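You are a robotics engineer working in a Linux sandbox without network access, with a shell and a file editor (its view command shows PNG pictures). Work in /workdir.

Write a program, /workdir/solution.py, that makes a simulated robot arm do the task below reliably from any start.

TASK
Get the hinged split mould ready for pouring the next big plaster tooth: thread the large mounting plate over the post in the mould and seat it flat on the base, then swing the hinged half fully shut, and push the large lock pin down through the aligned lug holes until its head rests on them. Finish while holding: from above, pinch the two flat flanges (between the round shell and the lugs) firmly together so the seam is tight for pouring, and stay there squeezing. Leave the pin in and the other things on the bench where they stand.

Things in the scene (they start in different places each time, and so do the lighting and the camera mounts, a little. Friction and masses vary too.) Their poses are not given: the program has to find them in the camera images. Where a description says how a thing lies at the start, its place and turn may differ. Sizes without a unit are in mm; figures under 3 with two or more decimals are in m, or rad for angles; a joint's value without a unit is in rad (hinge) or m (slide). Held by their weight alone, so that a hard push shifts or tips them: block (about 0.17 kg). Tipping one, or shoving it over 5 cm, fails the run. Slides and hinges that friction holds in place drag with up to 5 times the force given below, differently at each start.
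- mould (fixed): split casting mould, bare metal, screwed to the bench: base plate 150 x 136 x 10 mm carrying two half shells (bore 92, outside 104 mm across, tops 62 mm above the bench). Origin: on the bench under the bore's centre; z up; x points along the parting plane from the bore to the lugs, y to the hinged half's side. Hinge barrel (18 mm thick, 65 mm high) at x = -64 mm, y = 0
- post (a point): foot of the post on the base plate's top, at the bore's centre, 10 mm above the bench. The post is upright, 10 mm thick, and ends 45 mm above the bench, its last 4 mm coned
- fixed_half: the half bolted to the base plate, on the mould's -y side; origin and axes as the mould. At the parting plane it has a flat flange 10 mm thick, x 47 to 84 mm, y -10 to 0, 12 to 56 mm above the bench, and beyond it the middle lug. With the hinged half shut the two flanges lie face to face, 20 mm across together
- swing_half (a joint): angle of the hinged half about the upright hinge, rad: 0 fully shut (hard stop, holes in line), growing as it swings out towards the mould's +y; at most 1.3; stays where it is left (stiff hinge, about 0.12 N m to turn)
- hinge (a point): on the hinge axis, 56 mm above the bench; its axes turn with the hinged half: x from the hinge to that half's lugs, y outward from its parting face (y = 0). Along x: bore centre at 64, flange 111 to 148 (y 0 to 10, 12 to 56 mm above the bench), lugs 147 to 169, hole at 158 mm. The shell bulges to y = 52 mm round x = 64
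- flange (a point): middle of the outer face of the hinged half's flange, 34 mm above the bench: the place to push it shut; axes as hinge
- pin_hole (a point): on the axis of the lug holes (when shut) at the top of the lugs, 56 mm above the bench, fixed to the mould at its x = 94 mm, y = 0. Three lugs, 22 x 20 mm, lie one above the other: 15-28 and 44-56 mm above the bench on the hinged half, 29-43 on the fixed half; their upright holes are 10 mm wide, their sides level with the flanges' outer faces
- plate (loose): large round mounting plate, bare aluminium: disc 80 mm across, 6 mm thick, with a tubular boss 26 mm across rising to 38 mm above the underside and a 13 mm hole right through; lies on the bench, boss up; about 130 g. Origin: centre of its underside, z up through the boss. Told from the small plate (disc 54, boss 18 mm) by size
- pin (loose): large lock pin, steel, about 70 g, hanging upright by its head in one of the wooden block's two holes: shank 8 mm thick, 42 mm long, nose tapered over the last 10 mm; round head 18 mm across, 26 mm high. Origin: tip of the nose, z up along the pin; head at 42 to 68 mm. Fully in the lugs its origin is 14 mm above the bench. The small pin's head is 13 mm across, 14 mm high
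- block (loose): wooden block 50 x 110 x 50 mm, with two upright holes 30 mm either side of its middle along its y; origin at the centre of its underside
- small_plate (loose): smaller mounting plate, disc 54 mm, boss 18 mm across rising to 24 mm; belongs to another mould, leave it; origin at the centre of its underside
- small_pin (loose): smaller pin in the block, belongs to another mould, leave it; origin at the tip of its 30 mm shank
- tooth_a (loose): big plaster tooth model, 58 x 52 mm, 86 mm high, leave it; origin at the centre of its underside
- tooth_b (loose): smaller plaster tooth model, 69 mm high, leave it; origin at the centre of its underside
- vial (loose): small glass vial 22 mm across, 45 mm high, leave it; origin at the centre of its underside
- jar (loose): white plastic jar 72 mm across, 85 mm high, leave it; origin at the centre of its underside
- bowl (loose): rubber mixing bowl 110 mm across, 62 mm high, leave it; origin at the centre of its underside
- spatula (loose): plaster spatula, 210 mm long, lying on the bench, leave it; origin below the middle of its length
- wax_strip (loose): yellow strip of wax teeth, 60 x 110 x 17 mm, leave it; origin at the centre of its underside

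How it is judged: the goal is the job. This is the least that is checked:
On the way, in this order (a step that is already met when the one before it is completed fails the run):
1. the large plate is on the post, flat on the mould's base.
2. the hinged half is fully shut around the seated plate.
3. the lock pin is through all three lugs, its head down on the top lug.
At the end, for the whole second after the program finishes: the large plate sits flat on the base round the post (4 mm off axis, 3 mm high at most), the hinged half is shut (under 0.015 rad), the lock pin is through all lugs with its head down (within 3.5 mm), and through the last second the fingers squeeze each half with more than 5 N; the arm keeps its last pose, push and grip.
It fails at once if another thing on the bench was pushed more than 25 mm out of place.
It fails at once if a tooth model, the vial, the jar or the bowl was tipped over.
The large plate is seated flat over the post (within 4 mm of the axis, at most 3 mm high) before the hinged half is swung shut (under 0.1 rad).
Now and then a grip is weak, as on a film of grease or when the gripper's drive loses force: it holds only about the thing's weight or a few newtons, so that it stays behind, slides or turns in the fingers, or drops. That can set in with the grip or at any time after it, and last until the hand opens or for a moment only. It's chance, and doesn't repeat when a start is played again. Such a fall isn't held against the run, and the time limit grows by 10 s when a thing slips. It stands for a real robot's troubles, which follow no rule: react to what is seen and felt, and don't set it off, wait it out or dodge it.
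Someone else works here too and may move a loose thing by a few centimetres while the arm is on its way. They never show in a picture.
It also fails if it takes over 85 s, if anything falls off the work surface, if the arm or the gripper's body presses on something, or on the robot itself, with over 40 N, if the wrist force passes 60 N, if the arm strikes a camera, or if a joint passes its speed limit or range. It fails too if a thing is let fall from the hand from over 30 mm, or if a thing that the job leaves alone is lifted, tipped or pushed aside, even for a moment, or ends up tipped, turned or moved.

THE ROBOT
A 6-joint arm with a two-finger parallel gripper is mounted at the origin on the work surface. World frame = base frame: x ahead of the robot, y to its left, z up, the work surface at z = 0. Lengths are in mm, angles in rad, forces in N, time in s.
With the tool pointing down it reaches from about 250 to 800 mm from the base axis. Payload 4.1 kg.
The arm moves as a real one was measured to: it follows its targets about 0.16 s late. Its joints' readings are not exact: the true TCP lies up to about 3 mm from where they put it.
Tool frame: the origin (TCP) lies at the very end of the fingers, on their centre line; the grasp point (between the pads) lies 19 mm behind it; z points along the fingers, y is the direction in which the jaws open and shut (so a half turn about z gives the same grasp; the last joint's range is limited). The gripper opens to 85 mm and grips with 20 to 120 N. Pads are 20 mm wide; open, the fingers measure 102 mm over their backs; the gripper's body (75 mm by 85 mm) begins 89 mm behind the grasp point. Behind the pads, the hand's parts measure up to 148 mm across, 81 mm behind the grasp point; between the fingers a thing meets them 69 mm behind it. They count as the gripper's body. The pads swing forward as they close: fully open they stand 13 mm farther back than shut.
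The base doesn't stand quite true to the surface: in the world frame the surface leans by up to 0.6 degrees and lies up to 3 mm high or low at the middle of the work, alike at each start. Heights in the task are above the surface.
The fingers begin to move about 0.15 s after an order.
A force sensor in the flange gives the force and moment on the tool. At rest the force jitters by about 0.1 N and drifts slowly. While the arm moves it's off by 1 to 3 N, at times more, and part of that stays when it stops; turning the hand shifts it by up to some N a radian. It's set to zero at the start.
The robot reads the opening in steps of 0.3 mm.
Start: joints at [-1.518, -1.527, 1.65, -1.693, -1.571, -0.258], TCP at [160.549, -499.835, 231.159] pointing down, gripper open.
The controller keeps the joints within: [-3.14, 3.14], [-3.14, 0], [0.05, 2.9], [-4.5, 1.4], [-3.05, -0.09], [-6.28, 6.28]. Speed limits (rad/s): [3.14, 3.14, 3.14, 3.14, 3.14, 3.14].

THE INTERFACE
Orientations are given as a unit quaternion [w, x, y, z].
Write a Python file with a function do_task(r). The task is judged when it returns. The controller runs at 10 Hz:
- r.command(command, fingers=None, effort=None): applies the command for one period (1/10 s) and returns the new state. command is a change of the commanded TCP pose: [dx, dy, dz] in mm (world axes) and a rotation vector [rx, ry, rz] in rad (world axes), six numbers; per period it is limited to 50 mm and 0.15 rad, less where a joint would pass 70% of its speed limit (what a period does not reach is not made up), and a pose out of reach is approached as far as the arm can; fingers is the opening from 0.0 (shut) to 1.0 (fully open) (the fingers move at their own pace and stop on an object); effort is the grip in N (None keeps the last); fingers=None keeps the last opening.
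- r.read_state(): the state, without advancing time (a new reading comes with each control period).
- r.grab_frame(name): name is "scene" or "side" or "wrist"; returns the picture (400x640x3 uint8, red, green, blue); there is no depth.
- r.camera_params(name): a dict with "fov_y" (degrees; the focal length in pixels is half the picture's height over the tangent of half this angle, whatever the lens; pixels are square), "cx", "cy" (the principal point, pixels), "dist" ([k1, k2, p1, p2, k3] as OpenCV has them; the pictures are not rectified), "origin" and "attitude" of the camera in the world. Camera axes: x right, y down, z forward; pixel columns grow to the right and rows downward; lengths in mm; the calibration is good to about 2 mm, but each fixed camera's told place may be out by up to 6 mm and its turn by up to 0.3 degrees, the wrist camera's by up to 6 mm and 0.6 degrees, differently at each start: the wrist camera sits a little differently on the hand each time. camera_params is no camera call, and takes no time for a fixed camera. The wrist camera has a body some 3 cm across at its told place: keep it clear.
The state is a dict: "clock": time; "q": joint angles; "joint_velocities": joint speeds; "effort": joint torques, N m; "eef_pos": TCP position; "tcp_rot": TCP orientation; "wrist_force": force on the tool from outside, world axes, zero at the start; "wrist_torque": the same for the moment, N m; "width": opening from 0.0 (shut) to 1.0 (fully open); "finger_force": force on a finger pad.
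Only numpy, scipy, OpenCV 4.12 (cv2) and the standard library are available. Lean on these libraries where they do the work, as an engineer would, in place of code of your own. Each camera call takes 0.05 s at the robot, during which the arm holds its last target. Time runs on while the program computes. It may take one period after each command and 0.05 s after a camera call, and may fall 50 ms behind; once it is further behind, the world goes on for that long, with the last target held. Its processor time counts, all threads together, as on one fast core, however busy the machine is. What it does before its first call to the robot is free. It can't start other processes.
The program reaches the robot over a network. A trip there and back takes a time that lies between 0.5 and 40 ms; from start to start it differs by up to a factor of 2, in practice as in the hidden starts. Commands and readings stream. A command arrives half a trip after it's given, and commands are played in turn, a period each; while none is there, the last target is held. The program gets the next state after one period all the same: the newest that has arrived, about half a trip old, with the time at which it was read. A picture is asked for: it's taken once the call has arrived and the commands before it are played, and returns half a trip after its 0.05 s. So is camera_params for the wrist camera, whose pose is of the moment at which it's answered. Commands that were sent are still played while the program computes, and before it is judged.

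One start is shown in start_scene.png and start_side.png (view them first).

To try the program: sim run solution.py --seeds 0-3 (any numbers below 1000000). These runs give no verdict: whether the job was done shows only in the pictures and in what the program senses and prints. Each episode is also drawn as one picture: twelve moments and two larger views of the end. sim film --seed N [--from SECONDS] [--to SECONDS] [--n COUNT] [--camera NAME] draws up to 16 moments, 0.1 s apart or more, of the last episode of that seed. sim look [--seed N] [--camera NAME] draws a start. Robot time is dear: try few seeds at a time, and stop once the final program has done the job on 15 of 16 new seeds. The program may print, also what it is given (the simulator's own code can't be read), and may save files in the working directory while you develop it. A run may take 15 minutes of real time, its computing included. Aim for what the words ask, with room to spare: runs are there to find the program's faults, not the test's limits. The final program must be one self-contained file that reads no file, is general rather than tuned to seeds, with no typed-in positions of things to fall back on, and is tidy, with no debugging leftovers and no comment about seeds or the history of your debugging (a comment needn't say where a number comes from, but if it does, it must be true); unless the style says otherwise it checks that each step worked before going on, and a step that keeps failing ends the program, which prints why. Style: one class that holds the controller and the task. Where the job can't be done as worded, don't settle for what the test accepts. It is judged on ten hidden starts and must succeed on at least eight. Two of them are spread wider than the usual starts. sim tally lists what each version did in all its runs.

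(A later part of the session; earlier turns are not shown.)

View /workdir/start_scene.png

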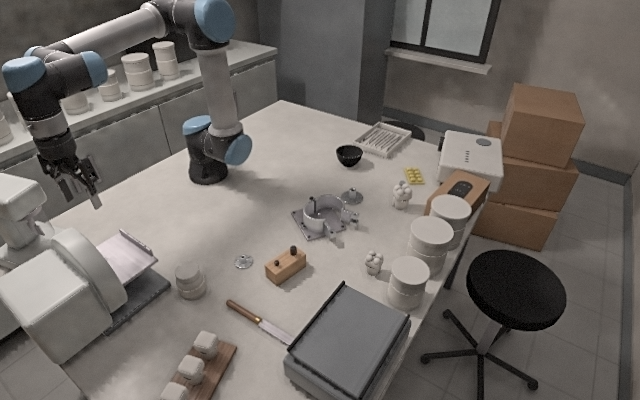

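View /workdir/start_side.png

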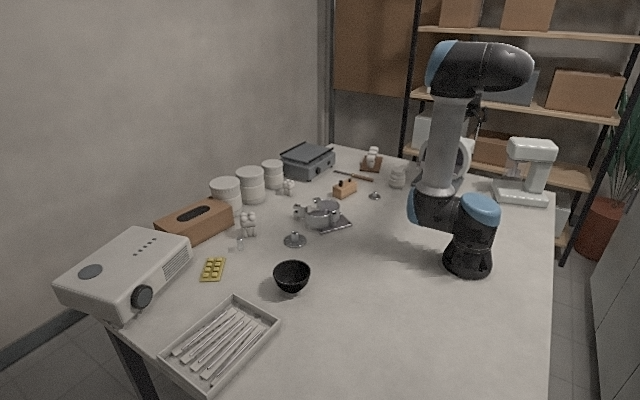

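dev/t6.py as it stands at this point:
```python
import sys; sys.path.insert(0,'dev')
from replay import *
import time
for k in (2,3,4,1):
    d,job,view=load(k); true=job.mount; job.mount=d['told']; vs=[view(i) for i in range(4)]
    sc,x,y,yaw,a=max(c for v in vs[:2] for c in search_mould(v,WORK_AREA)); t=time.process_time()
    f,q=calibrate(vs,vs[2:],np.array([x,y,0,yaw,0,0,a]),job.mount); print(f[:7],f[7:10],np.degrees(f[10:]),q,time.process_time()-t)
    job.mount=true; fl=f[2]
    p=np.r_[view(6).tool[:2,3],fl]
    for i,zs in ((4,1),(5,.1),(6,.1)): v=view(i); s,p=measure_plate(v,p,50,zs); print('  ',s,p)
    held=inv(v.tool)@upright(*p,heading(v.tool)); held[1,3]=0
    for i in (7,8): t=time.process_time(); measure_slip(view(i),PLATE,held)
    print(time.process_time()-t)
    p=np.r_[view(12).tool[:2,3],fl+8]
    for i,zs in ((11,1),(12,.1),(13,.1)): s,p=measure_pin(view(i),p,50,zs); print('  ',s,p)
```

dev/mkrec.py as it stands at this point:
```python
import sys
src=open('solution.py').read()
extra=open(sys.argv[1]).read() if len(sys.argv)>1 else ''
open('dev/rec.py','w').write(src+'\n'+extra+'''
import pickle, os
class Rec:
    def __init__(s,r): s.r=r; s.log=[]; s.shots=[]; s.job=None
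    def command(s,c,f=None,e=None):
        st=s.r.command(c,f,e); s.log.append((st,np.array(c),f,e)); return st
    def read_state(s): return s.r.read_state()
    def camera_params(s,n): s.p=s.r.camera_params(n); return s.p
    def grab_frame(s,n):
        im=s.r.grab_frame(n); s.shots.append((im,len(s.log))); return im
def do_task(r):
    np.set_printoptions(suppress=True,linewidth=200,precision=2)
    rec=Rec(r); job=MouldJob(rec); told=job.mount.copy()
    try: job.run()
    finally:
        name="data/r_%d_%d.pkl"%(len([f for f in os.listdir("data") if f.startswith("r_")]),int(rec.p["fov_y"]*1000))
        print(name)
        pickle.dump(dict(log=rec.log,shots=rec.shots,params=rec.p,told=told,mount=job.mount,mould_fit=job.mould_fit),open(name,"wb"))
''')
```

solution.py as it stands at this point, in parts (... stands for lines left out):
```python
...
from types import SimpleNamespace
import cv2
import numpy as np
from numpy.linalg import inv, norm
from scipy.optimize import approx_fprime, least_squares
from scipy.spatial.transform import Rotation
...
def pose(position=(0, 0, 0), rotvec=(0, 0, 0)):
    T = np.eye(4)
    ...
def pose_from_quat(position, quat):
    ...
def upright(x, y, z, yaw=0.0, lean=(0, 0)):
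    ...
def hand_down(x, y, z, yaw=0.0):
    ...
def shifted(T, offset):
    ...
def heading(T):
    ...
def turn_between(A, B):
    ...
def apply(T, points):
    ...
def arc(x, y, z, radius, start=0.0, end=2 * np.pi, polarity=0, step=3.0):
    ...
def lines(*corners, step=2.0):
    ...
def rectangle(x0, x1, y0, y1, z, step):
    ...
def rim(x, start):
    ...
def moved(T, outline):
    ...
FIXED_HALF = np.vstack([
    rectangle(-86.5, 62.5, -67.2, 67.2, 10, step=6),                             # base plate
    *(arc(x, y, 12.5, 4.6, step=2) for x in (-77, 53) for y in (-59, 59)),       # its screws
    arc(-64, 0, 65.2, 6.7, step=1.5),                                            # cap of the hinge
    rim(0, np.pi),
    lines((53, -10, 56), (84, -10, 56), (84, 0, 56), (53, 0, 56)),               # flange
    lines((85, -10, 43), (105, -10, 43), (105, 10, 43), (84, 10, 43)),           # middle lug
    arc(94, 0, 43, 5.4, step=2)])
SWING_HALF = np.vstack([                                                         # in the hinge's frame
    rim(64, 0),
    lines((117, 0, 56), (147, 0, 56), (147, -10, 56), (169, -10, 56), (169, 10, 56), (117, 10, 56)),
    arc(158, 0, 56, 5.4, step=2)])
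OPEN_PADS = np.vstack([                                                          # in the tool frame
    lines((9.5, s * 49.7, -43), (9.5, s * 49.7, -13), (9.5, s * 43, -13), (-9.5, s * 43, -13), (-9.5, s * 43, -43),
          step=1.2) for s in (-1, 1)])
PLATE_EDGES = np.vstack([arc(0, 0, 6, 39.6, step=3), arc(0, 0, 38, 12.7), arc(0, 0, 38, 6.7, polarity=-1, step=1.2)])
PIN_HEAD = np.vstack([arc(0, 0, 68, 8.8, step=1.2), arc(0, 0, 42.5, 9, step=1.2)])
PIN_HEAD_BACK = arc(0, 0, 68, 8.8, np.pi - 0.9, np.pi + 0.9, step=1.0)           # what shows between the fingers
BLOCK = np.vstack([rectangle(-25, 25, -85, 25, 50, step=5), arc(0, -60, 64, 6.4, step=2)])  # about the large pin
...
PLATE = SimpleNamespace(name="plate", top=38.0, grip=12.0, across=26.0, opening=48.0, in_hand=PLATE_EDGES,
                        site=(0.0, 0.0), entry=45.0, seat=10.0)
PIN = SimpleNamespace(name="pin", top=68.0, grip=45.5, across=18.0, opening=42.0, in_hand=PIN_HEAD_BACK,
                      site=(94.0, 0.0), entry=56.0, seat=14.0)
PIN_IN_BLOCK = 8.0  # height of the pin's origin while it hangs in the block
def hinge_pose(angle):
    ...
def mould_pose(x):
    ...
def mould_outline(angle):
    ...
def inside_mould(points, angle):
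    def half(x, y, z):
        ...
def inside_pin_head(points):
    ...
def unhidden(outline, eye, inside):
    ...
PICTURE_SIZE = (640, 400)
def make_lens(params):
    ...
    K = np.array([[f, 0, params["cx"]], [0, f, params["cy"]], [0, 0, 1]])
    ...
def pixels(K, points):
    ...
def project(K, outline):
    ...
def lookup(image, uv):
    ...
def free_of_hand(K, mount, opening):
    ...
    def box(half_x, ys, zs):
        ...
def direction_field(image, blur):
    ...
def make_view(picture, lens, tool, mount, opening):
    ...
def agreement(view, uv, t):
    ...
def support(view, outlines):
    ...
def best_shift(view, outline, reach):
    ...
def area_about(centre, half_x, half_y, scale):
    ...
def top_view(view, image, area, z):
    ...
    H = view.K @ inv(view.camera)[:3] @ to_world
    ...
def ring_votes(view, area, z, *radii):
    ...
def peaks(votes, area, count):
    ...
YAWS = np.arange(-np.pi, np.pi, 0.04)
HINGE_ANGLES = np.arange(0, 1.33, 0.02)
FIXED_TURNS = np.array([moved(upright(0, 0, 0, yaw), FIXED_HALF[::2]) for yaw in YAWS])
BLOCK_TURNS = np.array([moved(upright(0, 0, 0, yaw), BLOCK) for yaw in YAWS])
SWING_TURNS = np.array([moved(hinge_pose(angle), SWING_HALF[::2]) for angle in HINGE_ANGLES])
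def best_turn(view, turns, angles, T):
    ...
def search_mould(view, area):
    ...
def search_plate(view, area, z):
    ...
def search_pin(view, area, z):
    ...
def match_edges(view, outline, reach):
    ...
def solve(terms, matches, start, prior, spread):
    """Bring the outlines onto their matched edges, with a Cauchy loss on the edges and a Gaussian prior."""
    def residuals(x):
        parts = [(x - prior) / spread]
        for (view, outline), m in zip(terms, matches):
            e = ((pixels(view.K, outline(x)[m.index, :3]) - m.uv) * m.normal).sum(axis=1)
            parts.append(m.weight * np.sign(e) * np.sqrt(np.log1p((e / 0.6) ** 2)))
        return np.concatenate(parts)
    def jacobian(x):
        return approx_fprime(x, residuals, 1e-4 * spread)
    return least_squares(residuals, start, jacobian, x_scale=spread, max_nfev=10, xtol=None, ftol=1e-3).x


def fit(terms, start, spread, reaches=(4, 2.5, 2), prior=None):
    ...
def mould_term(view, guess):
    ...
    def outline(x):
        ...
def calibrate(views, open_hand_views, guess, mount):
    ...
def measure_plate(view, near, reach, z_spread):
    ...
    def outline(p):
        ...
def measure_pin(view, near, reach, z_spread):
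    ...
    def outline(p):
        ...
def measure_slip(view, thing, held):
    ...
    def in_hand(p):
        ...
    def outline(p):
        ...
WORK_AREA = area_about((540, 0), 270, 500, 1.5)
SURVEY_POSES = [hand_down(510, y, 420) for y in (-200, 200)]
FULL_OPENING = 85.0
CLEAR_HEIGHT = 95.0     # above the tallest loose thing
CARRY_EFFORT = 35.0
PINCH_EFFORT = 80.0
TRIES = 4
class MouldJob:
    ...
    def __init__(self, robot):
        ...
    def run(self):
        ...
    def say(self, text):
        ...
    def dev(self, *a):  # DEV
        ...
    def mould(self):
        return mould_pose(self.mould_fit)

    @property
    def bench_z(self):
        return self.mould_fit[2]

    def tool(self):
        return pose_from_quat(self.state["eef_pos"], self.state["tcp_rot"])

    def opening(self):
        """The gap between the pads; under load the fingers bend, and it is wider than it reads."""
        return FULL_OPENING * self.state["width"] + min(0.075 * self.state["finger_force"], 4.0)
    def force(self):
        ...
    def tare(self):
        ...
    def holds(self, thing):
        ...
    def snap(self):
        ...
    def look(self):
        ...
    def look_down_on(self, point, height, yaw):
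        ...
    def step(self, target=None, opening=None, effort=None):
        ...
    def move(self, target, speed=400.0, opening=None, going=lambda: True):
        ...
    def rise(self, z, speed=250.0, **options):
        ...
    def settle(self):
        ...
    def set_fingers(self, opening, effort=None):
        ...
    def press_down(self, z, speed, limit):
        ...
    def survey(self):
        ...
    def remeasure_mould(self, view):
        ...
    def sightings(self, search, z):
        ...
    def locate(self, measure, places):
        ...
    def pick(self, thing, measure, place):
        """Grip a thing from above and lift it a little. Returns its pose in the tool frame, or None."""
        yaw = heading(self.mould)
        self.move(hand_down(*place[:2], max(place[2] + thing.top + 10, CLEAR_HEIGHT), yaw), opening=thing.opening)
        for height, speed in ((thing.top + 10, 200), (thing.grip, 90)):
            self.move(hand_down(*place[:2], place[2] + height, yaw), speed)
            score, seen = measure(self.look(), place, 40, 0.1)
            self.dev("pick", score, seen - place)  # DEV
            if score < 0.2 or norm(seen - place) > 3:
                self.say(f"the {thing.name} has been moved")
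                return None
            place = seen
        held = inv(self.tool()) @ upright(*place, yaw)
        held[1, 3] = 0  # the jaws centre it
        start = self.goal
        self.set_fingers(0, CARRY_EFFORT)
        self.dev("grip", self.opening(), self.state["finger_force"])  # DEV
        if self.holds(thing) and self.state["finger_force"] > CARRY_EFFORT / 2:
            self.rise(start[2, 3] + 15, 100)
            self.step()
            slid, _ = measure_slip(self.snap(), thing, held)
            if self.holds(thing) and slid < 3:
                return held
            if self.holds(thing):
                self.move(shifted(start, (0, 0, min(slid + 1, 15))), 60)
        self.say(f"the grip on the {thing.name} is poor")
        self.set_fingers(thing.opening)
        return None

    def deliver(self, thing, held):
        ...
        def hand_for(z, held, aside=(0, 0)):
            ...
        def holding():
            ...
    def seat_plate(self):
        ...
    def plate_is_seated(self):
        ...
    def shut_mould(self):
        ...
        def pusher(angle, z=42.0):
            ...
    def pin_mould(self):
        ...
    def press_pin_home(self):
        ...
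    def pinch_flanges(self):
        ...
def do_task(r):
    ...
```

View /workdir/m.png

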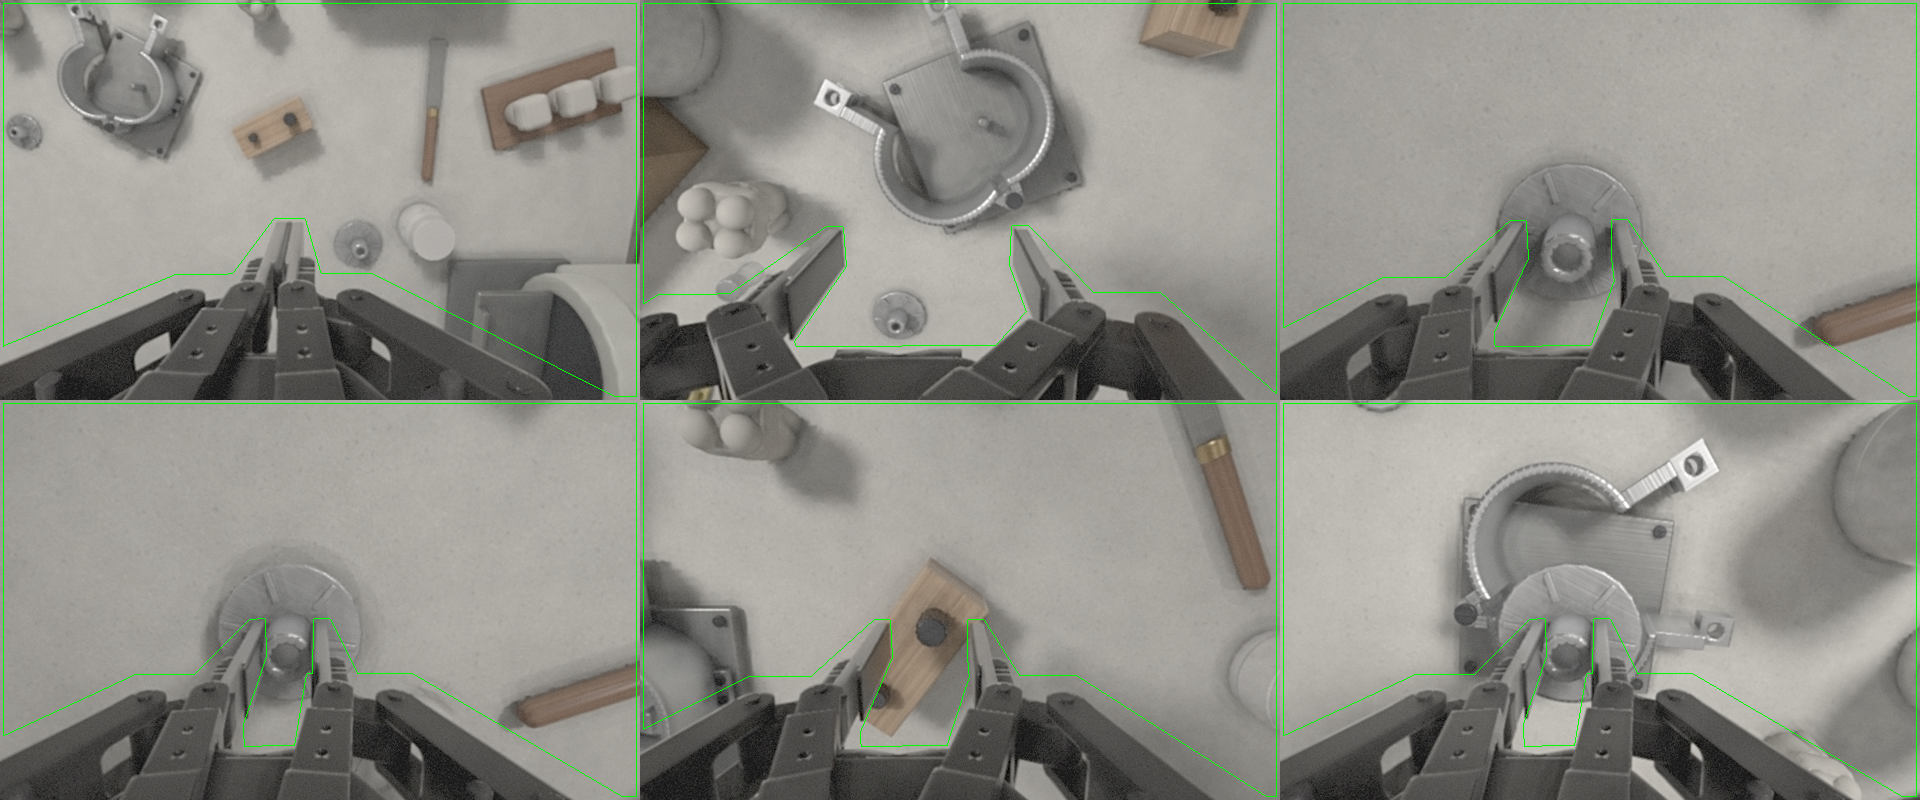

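```bash
cd /workdir; python3 - <<'E'
s=open('solution.py').read()
def rep(a,b):
    global s
    assert a in s,a
    s=s.replace(a,b)
rep('x_scale=spread, max_nfev=10, xtol=None, ftol=1e-3)','method="lm", x_scale=spread, max_nfev=8, ftol=1e-3)')
rep('''        yaw = heading(self.mould)
        self.move(hand_down(*place[:2], max(place[2] + thing.top + 10, CLEAR_HEIGHT), yaw), opening=thing.opening)
        for height, speed in ((thing.top + 10, 200), (thing.grip, 90)):
            self.move(hand_down(*place[:2], place[2] + height, yaw), speed)
''','''        self.move(self.standing_at(place) @ hand_down(0, 0, max(thing.top + 10, CLEAR_HEIGHT - place[2])), opening=thing.opening)
        for height, speed in ((thing.top + 10, 200), (thing.grip, 90)):
            self.move(self.standing_at(place) @ hand_down(0, 0, height), speed)
''')
rep('held = inv(self.tool()) @ upright(*place, yaw)','held = inv(self.tool()) @ self.standing_at(place)')
rep('''    def tool(self):''','''    def standing_at(self, place):
        """A pose at the place with the mould's axes, and so square to the bench."""
        return mould_pose(np.r_[place, self.mould_fit[3:]])

    def tool(self):''')
open('solution.py','w').write(s)
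E
python3 dev/t6.py | grep -v '^ '; python3 dev/mkrec.py; time sim run dev/rec.py --seeds 1-7
```

```text
[622.05  48.22  -2.62  -0.49   0.     0.02   0.68] [2.03 0.25 1.58] [ 0.21 -0.17  0.22] 0.6498329061653667 0.682282646
0.08838335900000027
[532.21 -18.14  -2.14   0.08   0.01   0.01   1.02] [ 2.35 -1.33  1.23] [ 0.04 -0.25 -0.42] 0.6874639038908393 0.6129795929999999
0.09277657600000033
[575.53 -12.56  -1.63   0.49   0.     0.01   0.93] [-2.54 -1.08  2.08] [-0.41 -0.09 -0.04] 0.6612448370617394 0.6107779099999995
0.09007477499999972
[ 555.39 -111.08   -2.69   -0.54    0.01    0.01    0.81] [ 3.09 -2.52 -3.39] [-0.08  0.22  0.17] 0.7042042302641139 0.6483546619999991
0.0884196829999997
seed 1: ran (46.76 s, 0.57 s of it while the program computed)
  peaks (forces smoothed over 0.04 s; joint_speed as a share of its limit): {'wrist_N': 13.07, 'joint_speed': 0.4}
  printed:
      7.9    calibrated 0.59 [496.22  57.74  -1.15   0.03   0.     0.01   0.69] [ 3.66 -1.98  0.58] [0.1  0.09 0.15] 0.68
      7.9    sighting 0.606 [ 490.5  -288.5    -1.15]
      7.9    sighting 0.45 [694.5  404.5   -1.15]
      7.9    sighting 0.372 [ 649.5  -200.     -1.15]
     10.5    locate 0.673 [ 492.36 -285.76   -2.61]
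     12.1    pick 0.466 [-1.24 -0.81  0.01]
     13.3    pick 0.429 [ 0.01 -0.07  0.01]
     13.8    grip 25.761 37.346
          slip plate 0.41 [ 0.09 -0.01] 0.38
          slip plate 0.53 [ 0.86 -0.01] 0.4
     21.0    seated [ 0.6  -0.04  0.03] [-1.93  0.32  9.26]
     22.8    mould [-0.05  0.01  0.92] 0.687 0.623
     22.8    plate 0.83 [ 0.92 -0.11 -1.54]
     22.8 s  the plate is seated
     26.9    shut -0.018 [-1.42  8.17  1.5 ]
     28.4    mould [-0.1  -0.12  0.07] -0.005 0.618
     28.4 s  the mould is shut
     28.4    sighting 0.678 [ 621.   -147.5     7.84]
     28.4    sighting 0.167 [ 610.5  -458.      7.84]
     30.1    locate 0.649 [ 620.47 -147.41    6.45]
     31.3    pick 0.504 [ 0.26  0.09 -0.01]
     32.4    pick 0.474 [-1.46  0.41 -0.02]
     32.9    grip 17.814 36.019
          slip pin 0.59 [ 2.28 -0.  ] 0.7
          slip pin 0.42 [2.67 0.  ] 0.76
     39.9    seated [ 0.34 -0.   -2.21] [-1.02  0.7   4.27]
     42.2    head 82.399 [-3.36  0.01 11.8 ]
     42.5 s  the pin is home
     45.5    pinch 20.275 [ 0.22 -2.32  0.52]
     45.5 s  pinching the flanges with 80 N
    data/r_5_57432.pkl
seed 2: ran (47.44 s, 0.59 s of it while the program computed)
  peaks (forces smoothed over 0.04 s; joint_speed as a share of its limit): {'wrist_N': 10.45, 'joint_speed': 0.39}; upsets: ['plate was moved 19 mm at 9.7 s']
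  printed:
      7.9    calibrated 0.599 [613.46  31.17  -1.89  -0.16   0.     0.01   0.86] [-1.03 -3.93 -1.43] [-0.07 -0.13 -0.36] 0.698
      7.9    sighting 0.651 [ 519.   -344.     -1.89]
      7.9    sighting 0.428 [691.5  412.    -1.89]
      7.9    sighting 0.392 [ 609.   -237.5    -1.89]
     10.6    locate 0.71 [ 534.05 -350.87   -2.67]
     12.2    pick 0.493 [-1.15  0.72 -0.03]
     13.4    pick 0.496 [-0.21  0.03 -0.  ]
     13.9    grip 25.527 38.099
          slip plate 0.4 [ 0.85 -0.01] 0.31
          slip plate 0.45 [1.14 0.02] 0.39
     21.2    seated [ 0.44 -0.07  0.04] [-4.72  0.66 10.12]
     23.1    mould [-0.17 -0.04  0.07] 0.861 0.61
     23.1    plate 0.835 [ 1.27 -0.22 -0.48]
     23.1 s  the plate is seated
     27.7    shut -0.018 [1.68 6.2  0.31]
     29.1    mould [-0.15  0.05 -0.06] -0.002 0.581
     29.1 s  the mould is shut
     29.1    sighting 0.77 [ 598.5  -177.5     6.13]
     29.1    sighting 0.295 [705.   385.     6.13]
     29.1    sighting 0.224 [ 625.5  -248.      6.13]
     31.0    locate 0.744 [ 598.53 -176.97    5.68]
     32.3    pick 0.647 [0.43 0.25 0.02]
     33.4    pick 0.567 [-0.07 -0.07  0.04]
     33.9    grip 17.814 36.02
          slip pin 0.79 [-1.16 -0.  ] 0.88
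          slip pin 0.69 [-1.06 -0.  ] 0.8
     40.6    seated [ 0.84 -0.14  0.43] [-2.04  0.05  7.21]
     42.9    head 83.285 [-2.14 -0.56 10.  ]
     43.1 s  the pin is home
     46.1    pinch 20.275 [-0.81 -1.28  1.9 ]
     46.1 s  pinching the flanges with 81 N
    data/r_8_57432.pkl
seed 3: ran (44.85 s, 0.5 s of it while the program computed)
  peaks (forces smoothed over 0.04 s; joint_speed as a share of its limit): {'wrist_N': 16.4, 'joint_speed': 0.52}; upsets: ['plate was moved 25 mm at 8.6 s']
  printed:
      8.2    calibrated 0.611 [531.66 -11.63  -1.63   0.5   -0.     0.01   0.56] [-1.16  0.01  2.7 ] [ 0.04  0.29 -0.02] 0.621
      8.2    sighting 0.808 [628.5  220.    -1.63]
      8.2    sighting 0.42 [675.   418.    -1.63]
      8.2    sighting 0.401 [ 700.5  -113.     -1.63]
      8.2    sighting 0.323 [534.   -18.5   -1.63]
     10.1    locate 0.785 [615.76 242.19  -3.23]
     11.6    pick 0.593 [ 0.32 -1.52 -0.  ]
     12.8    pick 0.565 [-1.24  1.31  0.03]
     13.3    grip 26.575 36.576
          slip plate 0.51 [ 1.72 -0.01] 0.41
          slip plate 0.59 [ 1.17 -0.  ] 0.42
     20.3    seated [ 0.68  0.04 -1.43] [-7.08  0.29 17.43]
     22.1    mould [-0.34 -0.09 -0.26] 0.559 0.56
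     22.1    plate 0.842 [ 1.56  0.15 -0.34]
     22.1 s  the plate is seated
     25.8    shut -0.018 [-5.96  6.25  4.56]
     27.3    mould [-0.22  0.03  0.23] -0.0 0.516
     27.3 s  the mould is shut
     27.3    sighting 0.644 [ 690.   -173.      6.34]
     27.3    sighting 0.302 [681.   389.5    6.34]
     29.0    locate 0.689 [ 690.35 -172.82    5.86]
     30.1    pick 0.547 [ 0.18  0.16 -0.01]
     31.3    pick 0.512 [-1.12  0.34 -0.  ]
     31.8    grip 17.826 36.173
          slip pin 0.7 [1.97 0.  ] 0.79
          slip pin 0.56 [1.97 0.  ] 0.76
     38.1    seated [0.87 0.09 2.1 ] [-1.26  0.02  8.19]
     40.3    head 83.984 [-3.02 -0.03  9.99]
     40.5 s  the pin is home
     43.5    pinch 20.275 [ 0.49 -1.99  2.24]
     43.5 s  pinching the flanges with 81 N
    data/r_6_57432.pkl
seed 4: ran (46.87 s, 0.62 s of it while the program computed)
  peaks (forces smoothed over 0.04 s; joint_speed as a share of its limit): {'wrist_N': 12.27, 'joint_speed': 0.39}
  printed:
      8.3    calibrated 0.509 [ 616.5  -102.01   -3.28   -0.57    0.      0.01    0.86] [-0.04  3.04 -3.84] [0.11 0.02 0.27] 0.695
      8.3    sighting 0.705 [636.   295.    -3.28]
      8.3    sighting 0.399 [ 438.   -183.5    -3.28]
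      8.3    sighting 0.393 [714.   391.    -3.28]
      8.3    sighting 0.378 [ 655.5  -321.5    -3.28]
     10.7    locate 0.743 [636.21 293.87  -4.51]
     12.2    pick 0.535 [-0.51  0.37  0.03]
     13.4    pick 0.445 [-0.03  0.36  0.03]
     13.9    grip 25.824 38.184
          slip plate 0.45 [-1.58  0.  ] 0.39
          slip plate 0.51 [-1.59  0.  ] 0.48
     21.5    seated [ 0.28 -0.18 -2.12] [-1.45  0.66  6.78]
     23.3    mould [-0.22  0.32  0.03] 0.864 0.569
     23.3    plate 0.872 [ 1.21 -0.99 -0.03]
     23.3 s  the plate is seated
     27.9    shut -0.018 [ 4.63  5.74 -1.42]
     29.4    mould [-0.04 -0.23  0.78] -0.003 0.561
     29.4 s  the mould is shut
     29.4    sighting 0.623 [ 630.   -264.5     5.52]
     29.4    sighting 0.25 [702.   350.5    5.52]
     30.8    locate 0.651 [ 629.48 -265.28    5.31]
     32.0    pick 0.577 [0.25 0.16 0.  ]
     33.1    pick 0.537 [-1.12  0.82  0.02]
     33.6    grip 17.821 36.108
          slip pin 0.61 [ 2.39 -0.  ] 0.74
          slip pin 0.69 [ 9.28 -0.  ] 0.73
     40.1    seated [ 0.18 -0.16 -2.32] [-1.21  0.39 -0.03]
     42.4    head 82.957 [-1.08  0.41  8.06]
     42.6 s  the pin is home
     45.6    pinch 20.275 [-0.92 -0.34  1.76]
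     45.6 s  pinching the flanges with 81 N
    data/r_7_57432.pkl
seed 5: ran (45.73 s, 0.51 s of it while the program computed)
  peaks (forces smoothed over 0.04 s; joint_speed as a share of its limit): {'wrist_N': 18.56, 'joint_speed': 0.39}
  printed:
      8.1    calibrated 0.588 [609.28 -50.86  -2.46  -0.38  -0.     0.01   0.53] [-2.05  5.02 -1.05] [-0.05  0.07 -0.33] 0.678
      8.1    sighting 0.801 [586.5  329.5   -2.46]
      8.1    sighting 0.453 [669.   428.5   -2.46]
      8.1    sighting 0.397 [607.5  -60.5   -2.46]
      8.1    sighting 0.384 [ 643.5  -195.5    -2.46]
     10.6    locate 0.754 [585.58 327.85  -3.21]
     12.0    pick 0.687 [-0.41  0.19 -0.02]
     13.3    pick 0.606 [-0.26  0.12  0.  ]
     13.8    grip 25.814 38.056
          slip plate 0.55 [ 0.51 -0.  ] 0.51
          slip plate 0.5 [-0.68  0.01] 0.46
     21.3    seated [ 0.15  0.05 -2.06] [-5.    0.75 11.61]
     23.2    mould [-0.17  0.01  0.45] 0.532 0.642
     23.2    plate 0.86 [ 1.34 -0.25 -0.04]
     23.2 s  the plate is seated
     26.9    shut -0.018 [ 3.25  8.09 -0.32]
     28.3    mould [-0.18  0.    0.03] -0.003 0.652
     28.3 s  the mould is shut
     28.3    sighting 0.68 [ 637.5  -198.5     6.01]
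     29.8    locate 0.701 [ 637.15 -197.59    5.66]
     30.9    pick 0.549 [ 0.17  0.12 -0.01]
     32.1    pick 0.534 [ 0.03  0.13 -0.01]
     32.6    grip 17.821 36.103
          slip pin 0.76 [-0.41 -0.  ] 0.81
          slip pin 0.61 [-0.48 -0.  ] 0.85
     38.8    seated [ 0.59 -0.12  0.21] [-1.2  -0.3   6.45]
     41.2    head 82.649 [-1.46  0.32 11.58]
     41.4 s  the pin is home
     44.4    pinch 20.275 [-1.12 -2.4   1.59]
     44.4 s  pinching the flanges with 81 N
    data/r_9_57432.pkl
seed 6: ran (48.61 s, 0.58 s of it while the program computed)
  peaks (forces smoothed over 0.04 s; joint_speed as a share of its limit): {'wrist_N': 16.62, 'joint_speed': 0.39}
  printed:
      8.0    calibrated 0.479 [609.35   7.02  -2.44  -0.13   0.01   0.     1.09] [-2.28 -0.73  4.25] [0.12 0.14 0.12] 0.625
      8.0    sighting 0.733 [ 445.5  -240.5    -2.44]
      8.0    sighting 0.48 [669.   383.5   -2.44]
      8.0    sighting 0.384 [610.5   -2.    -2.44]
      8.0    sighting 0.379 [ 649.5  -272.     -2.44]
     10.5    locate 0.75 [ 446.49 -238.88   -3.84]
     12.0    pick 0.661 [-1.01  0.11  0.02]
     13.2    pick 0.591 [-0.11 -0.02  0.03]
     13.7    grip 26.819 35.96
          slip plate 0.55 [ 1.35 -0.03] 0.55
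          slip plate 0.41 [ 0.97 -0.02] 0.46
     20.8    seated [ 0.31 -0.27 -1.88] [-3.4   0.42 11.2 ]
     22.6    mould [-0.09  0.08  0.47] 1.091 0.541
     22.6    plate 0.856 [ 1.62 -0.73 -0.24]
     22.6 s  the plate is seated
     27.9    shut -0.018 [ 0.48  8.69 -0.96]
     29.3    mould [-0.11  0.09  0.27] -0.006 0.57
     29.3 s  the mould is shut
     29.3    sighting 0.66 [ 631.5  -326.      6.31]
     29.3    sighting 0.279 [ 651.   -251.      6.31]
     29.3    sighting 0.273 [678.   355.     6.31]
     31.6    locate 0.68 [ 630.26 -326.19    5.76]
     32.7    pick 0.551 [ 0.41  0.07 -0.01]
     33.9    pick 0.519 [-0.05  0.04 -0.01]
     34.4    grip 17.826 36.17
          slip pin 0.75 [-0.03  0.  ] 0.86
          slip pin 0.75 [0. 0.] 0.83
     41.6    seated [ 0.64 -0.35  0.38] [-0.66 -1.09  6.51]
     44.0    head 82.366 [-2.69  0.99  9.01]
     44.2 s  the pin is home
     47.3    pinch 19.985 [-0.81 -2.34  1.48]
     47.3 s  pinching the flanges with 81 N
    data/r_11_57432.pkl
seed 7: ran (47.23 s, 0.48 s of it while the program computed)
  peaks (forces smoothed over 0.04 s; joint_speed as a share of its limit): {'wrist_N': 13.6, 'joint_speed': 0.38}
  printed:
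      7.9    calibrated 0.57 [622.08  48.18  -2.47  -0.49   0.     0.01   0.68] [2.09 0.31 1.53] [ 0.22 -0.18  0.24] 0.651
      7.9    sighting 0.58 [ 364.5  -287.     -2.47]
      7.9    sighting 0.414 [ 547.5  -135.5    -2.47]
      7.9    sighting 0.346 [696.   437.5   -2.47]
      7.9    sighting 0.322 [561.   235.    -2.47]
      7.9    sighting 0.313 [621.    40.    -2.47]
     10.7    locate 0.701 [ 366.62 -284.54   -3.68]
     12.2    pick 0.529 [-0.74  0.56  0.  ]
     13.5    pick 0.524 [-0.18  0.07  0.02]
     14.0    grip 26.8 35.698
          slip plate 0.47 [-0.65  0.02] 0.38
          slip plate 0.58 [-1.06  0.01] 0.39
     21.8    seated [ 0.46 -0.05 -2.21] [-4.24  0.14  7.28]
     23.6    mould [-0.23  0.23 -0.01] 0.685 0.617
     23.6    plate 0.856 [ 1.48 -0.57 -0.41]
     23.6 s  the plate is seated
     27.7    shut -0.018 [ 5.46  6.19 -3.19]
     29.1    mould [-0.21  0.28  0.17] -0.003 0.604
     29.1 s  the mould is shut
     29.1    sighting 0.691 [ 576.  -179.     5.7]
     29.1    sighting 0.29 [ 549.  -113.     5.7]
     31.0    locate 0.649 [ 576.14 -178.      5.53]
     32.1    pick 0.452 [-0.22 -0.21 -0.01]
     33.3    pick 0.362 [-0.49  0.23 -0.01]
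     33.8    grip 17.813 35.996
          slip pin 0.66 [0.32 0.  ] 0.79
          slip pin 0.59 [0.32 0.  ] 0.74
     40.5    seated [ 1.02 -0.17  0.65] [-3.16  0.04 10.41]
     42.7    head 84.035 [-2.19 -0.41  9.36]
     42.9 s  the pin is home
     45.9    pinch 20.275 [-0.97 -2.6   1.22]
     45.9 s  pinching the flanges with 81 N
    data/r_10_57432.pkl
seed 1 drawn, picture: /workdir/pics/film_20_1.png
seed 2 drawn, picture: /workdir/pics/film_20_2.png
seed 3 drawn, picture: /workdir/pics/film_20_3.png
seed 4 drawn, picture: /workdir/pics/film_20_4.png
seed 5 drawn, picture: /workdir/pics/film_20_5.png
seed 6 drawn, picture: /workdir/pics/film_20_6.png
seed 7 drawn, picture: /workdir/pics/film_20_7.png
7 run

real	5m33.941s
user	0m0.050s
sys	0m0.016s
```

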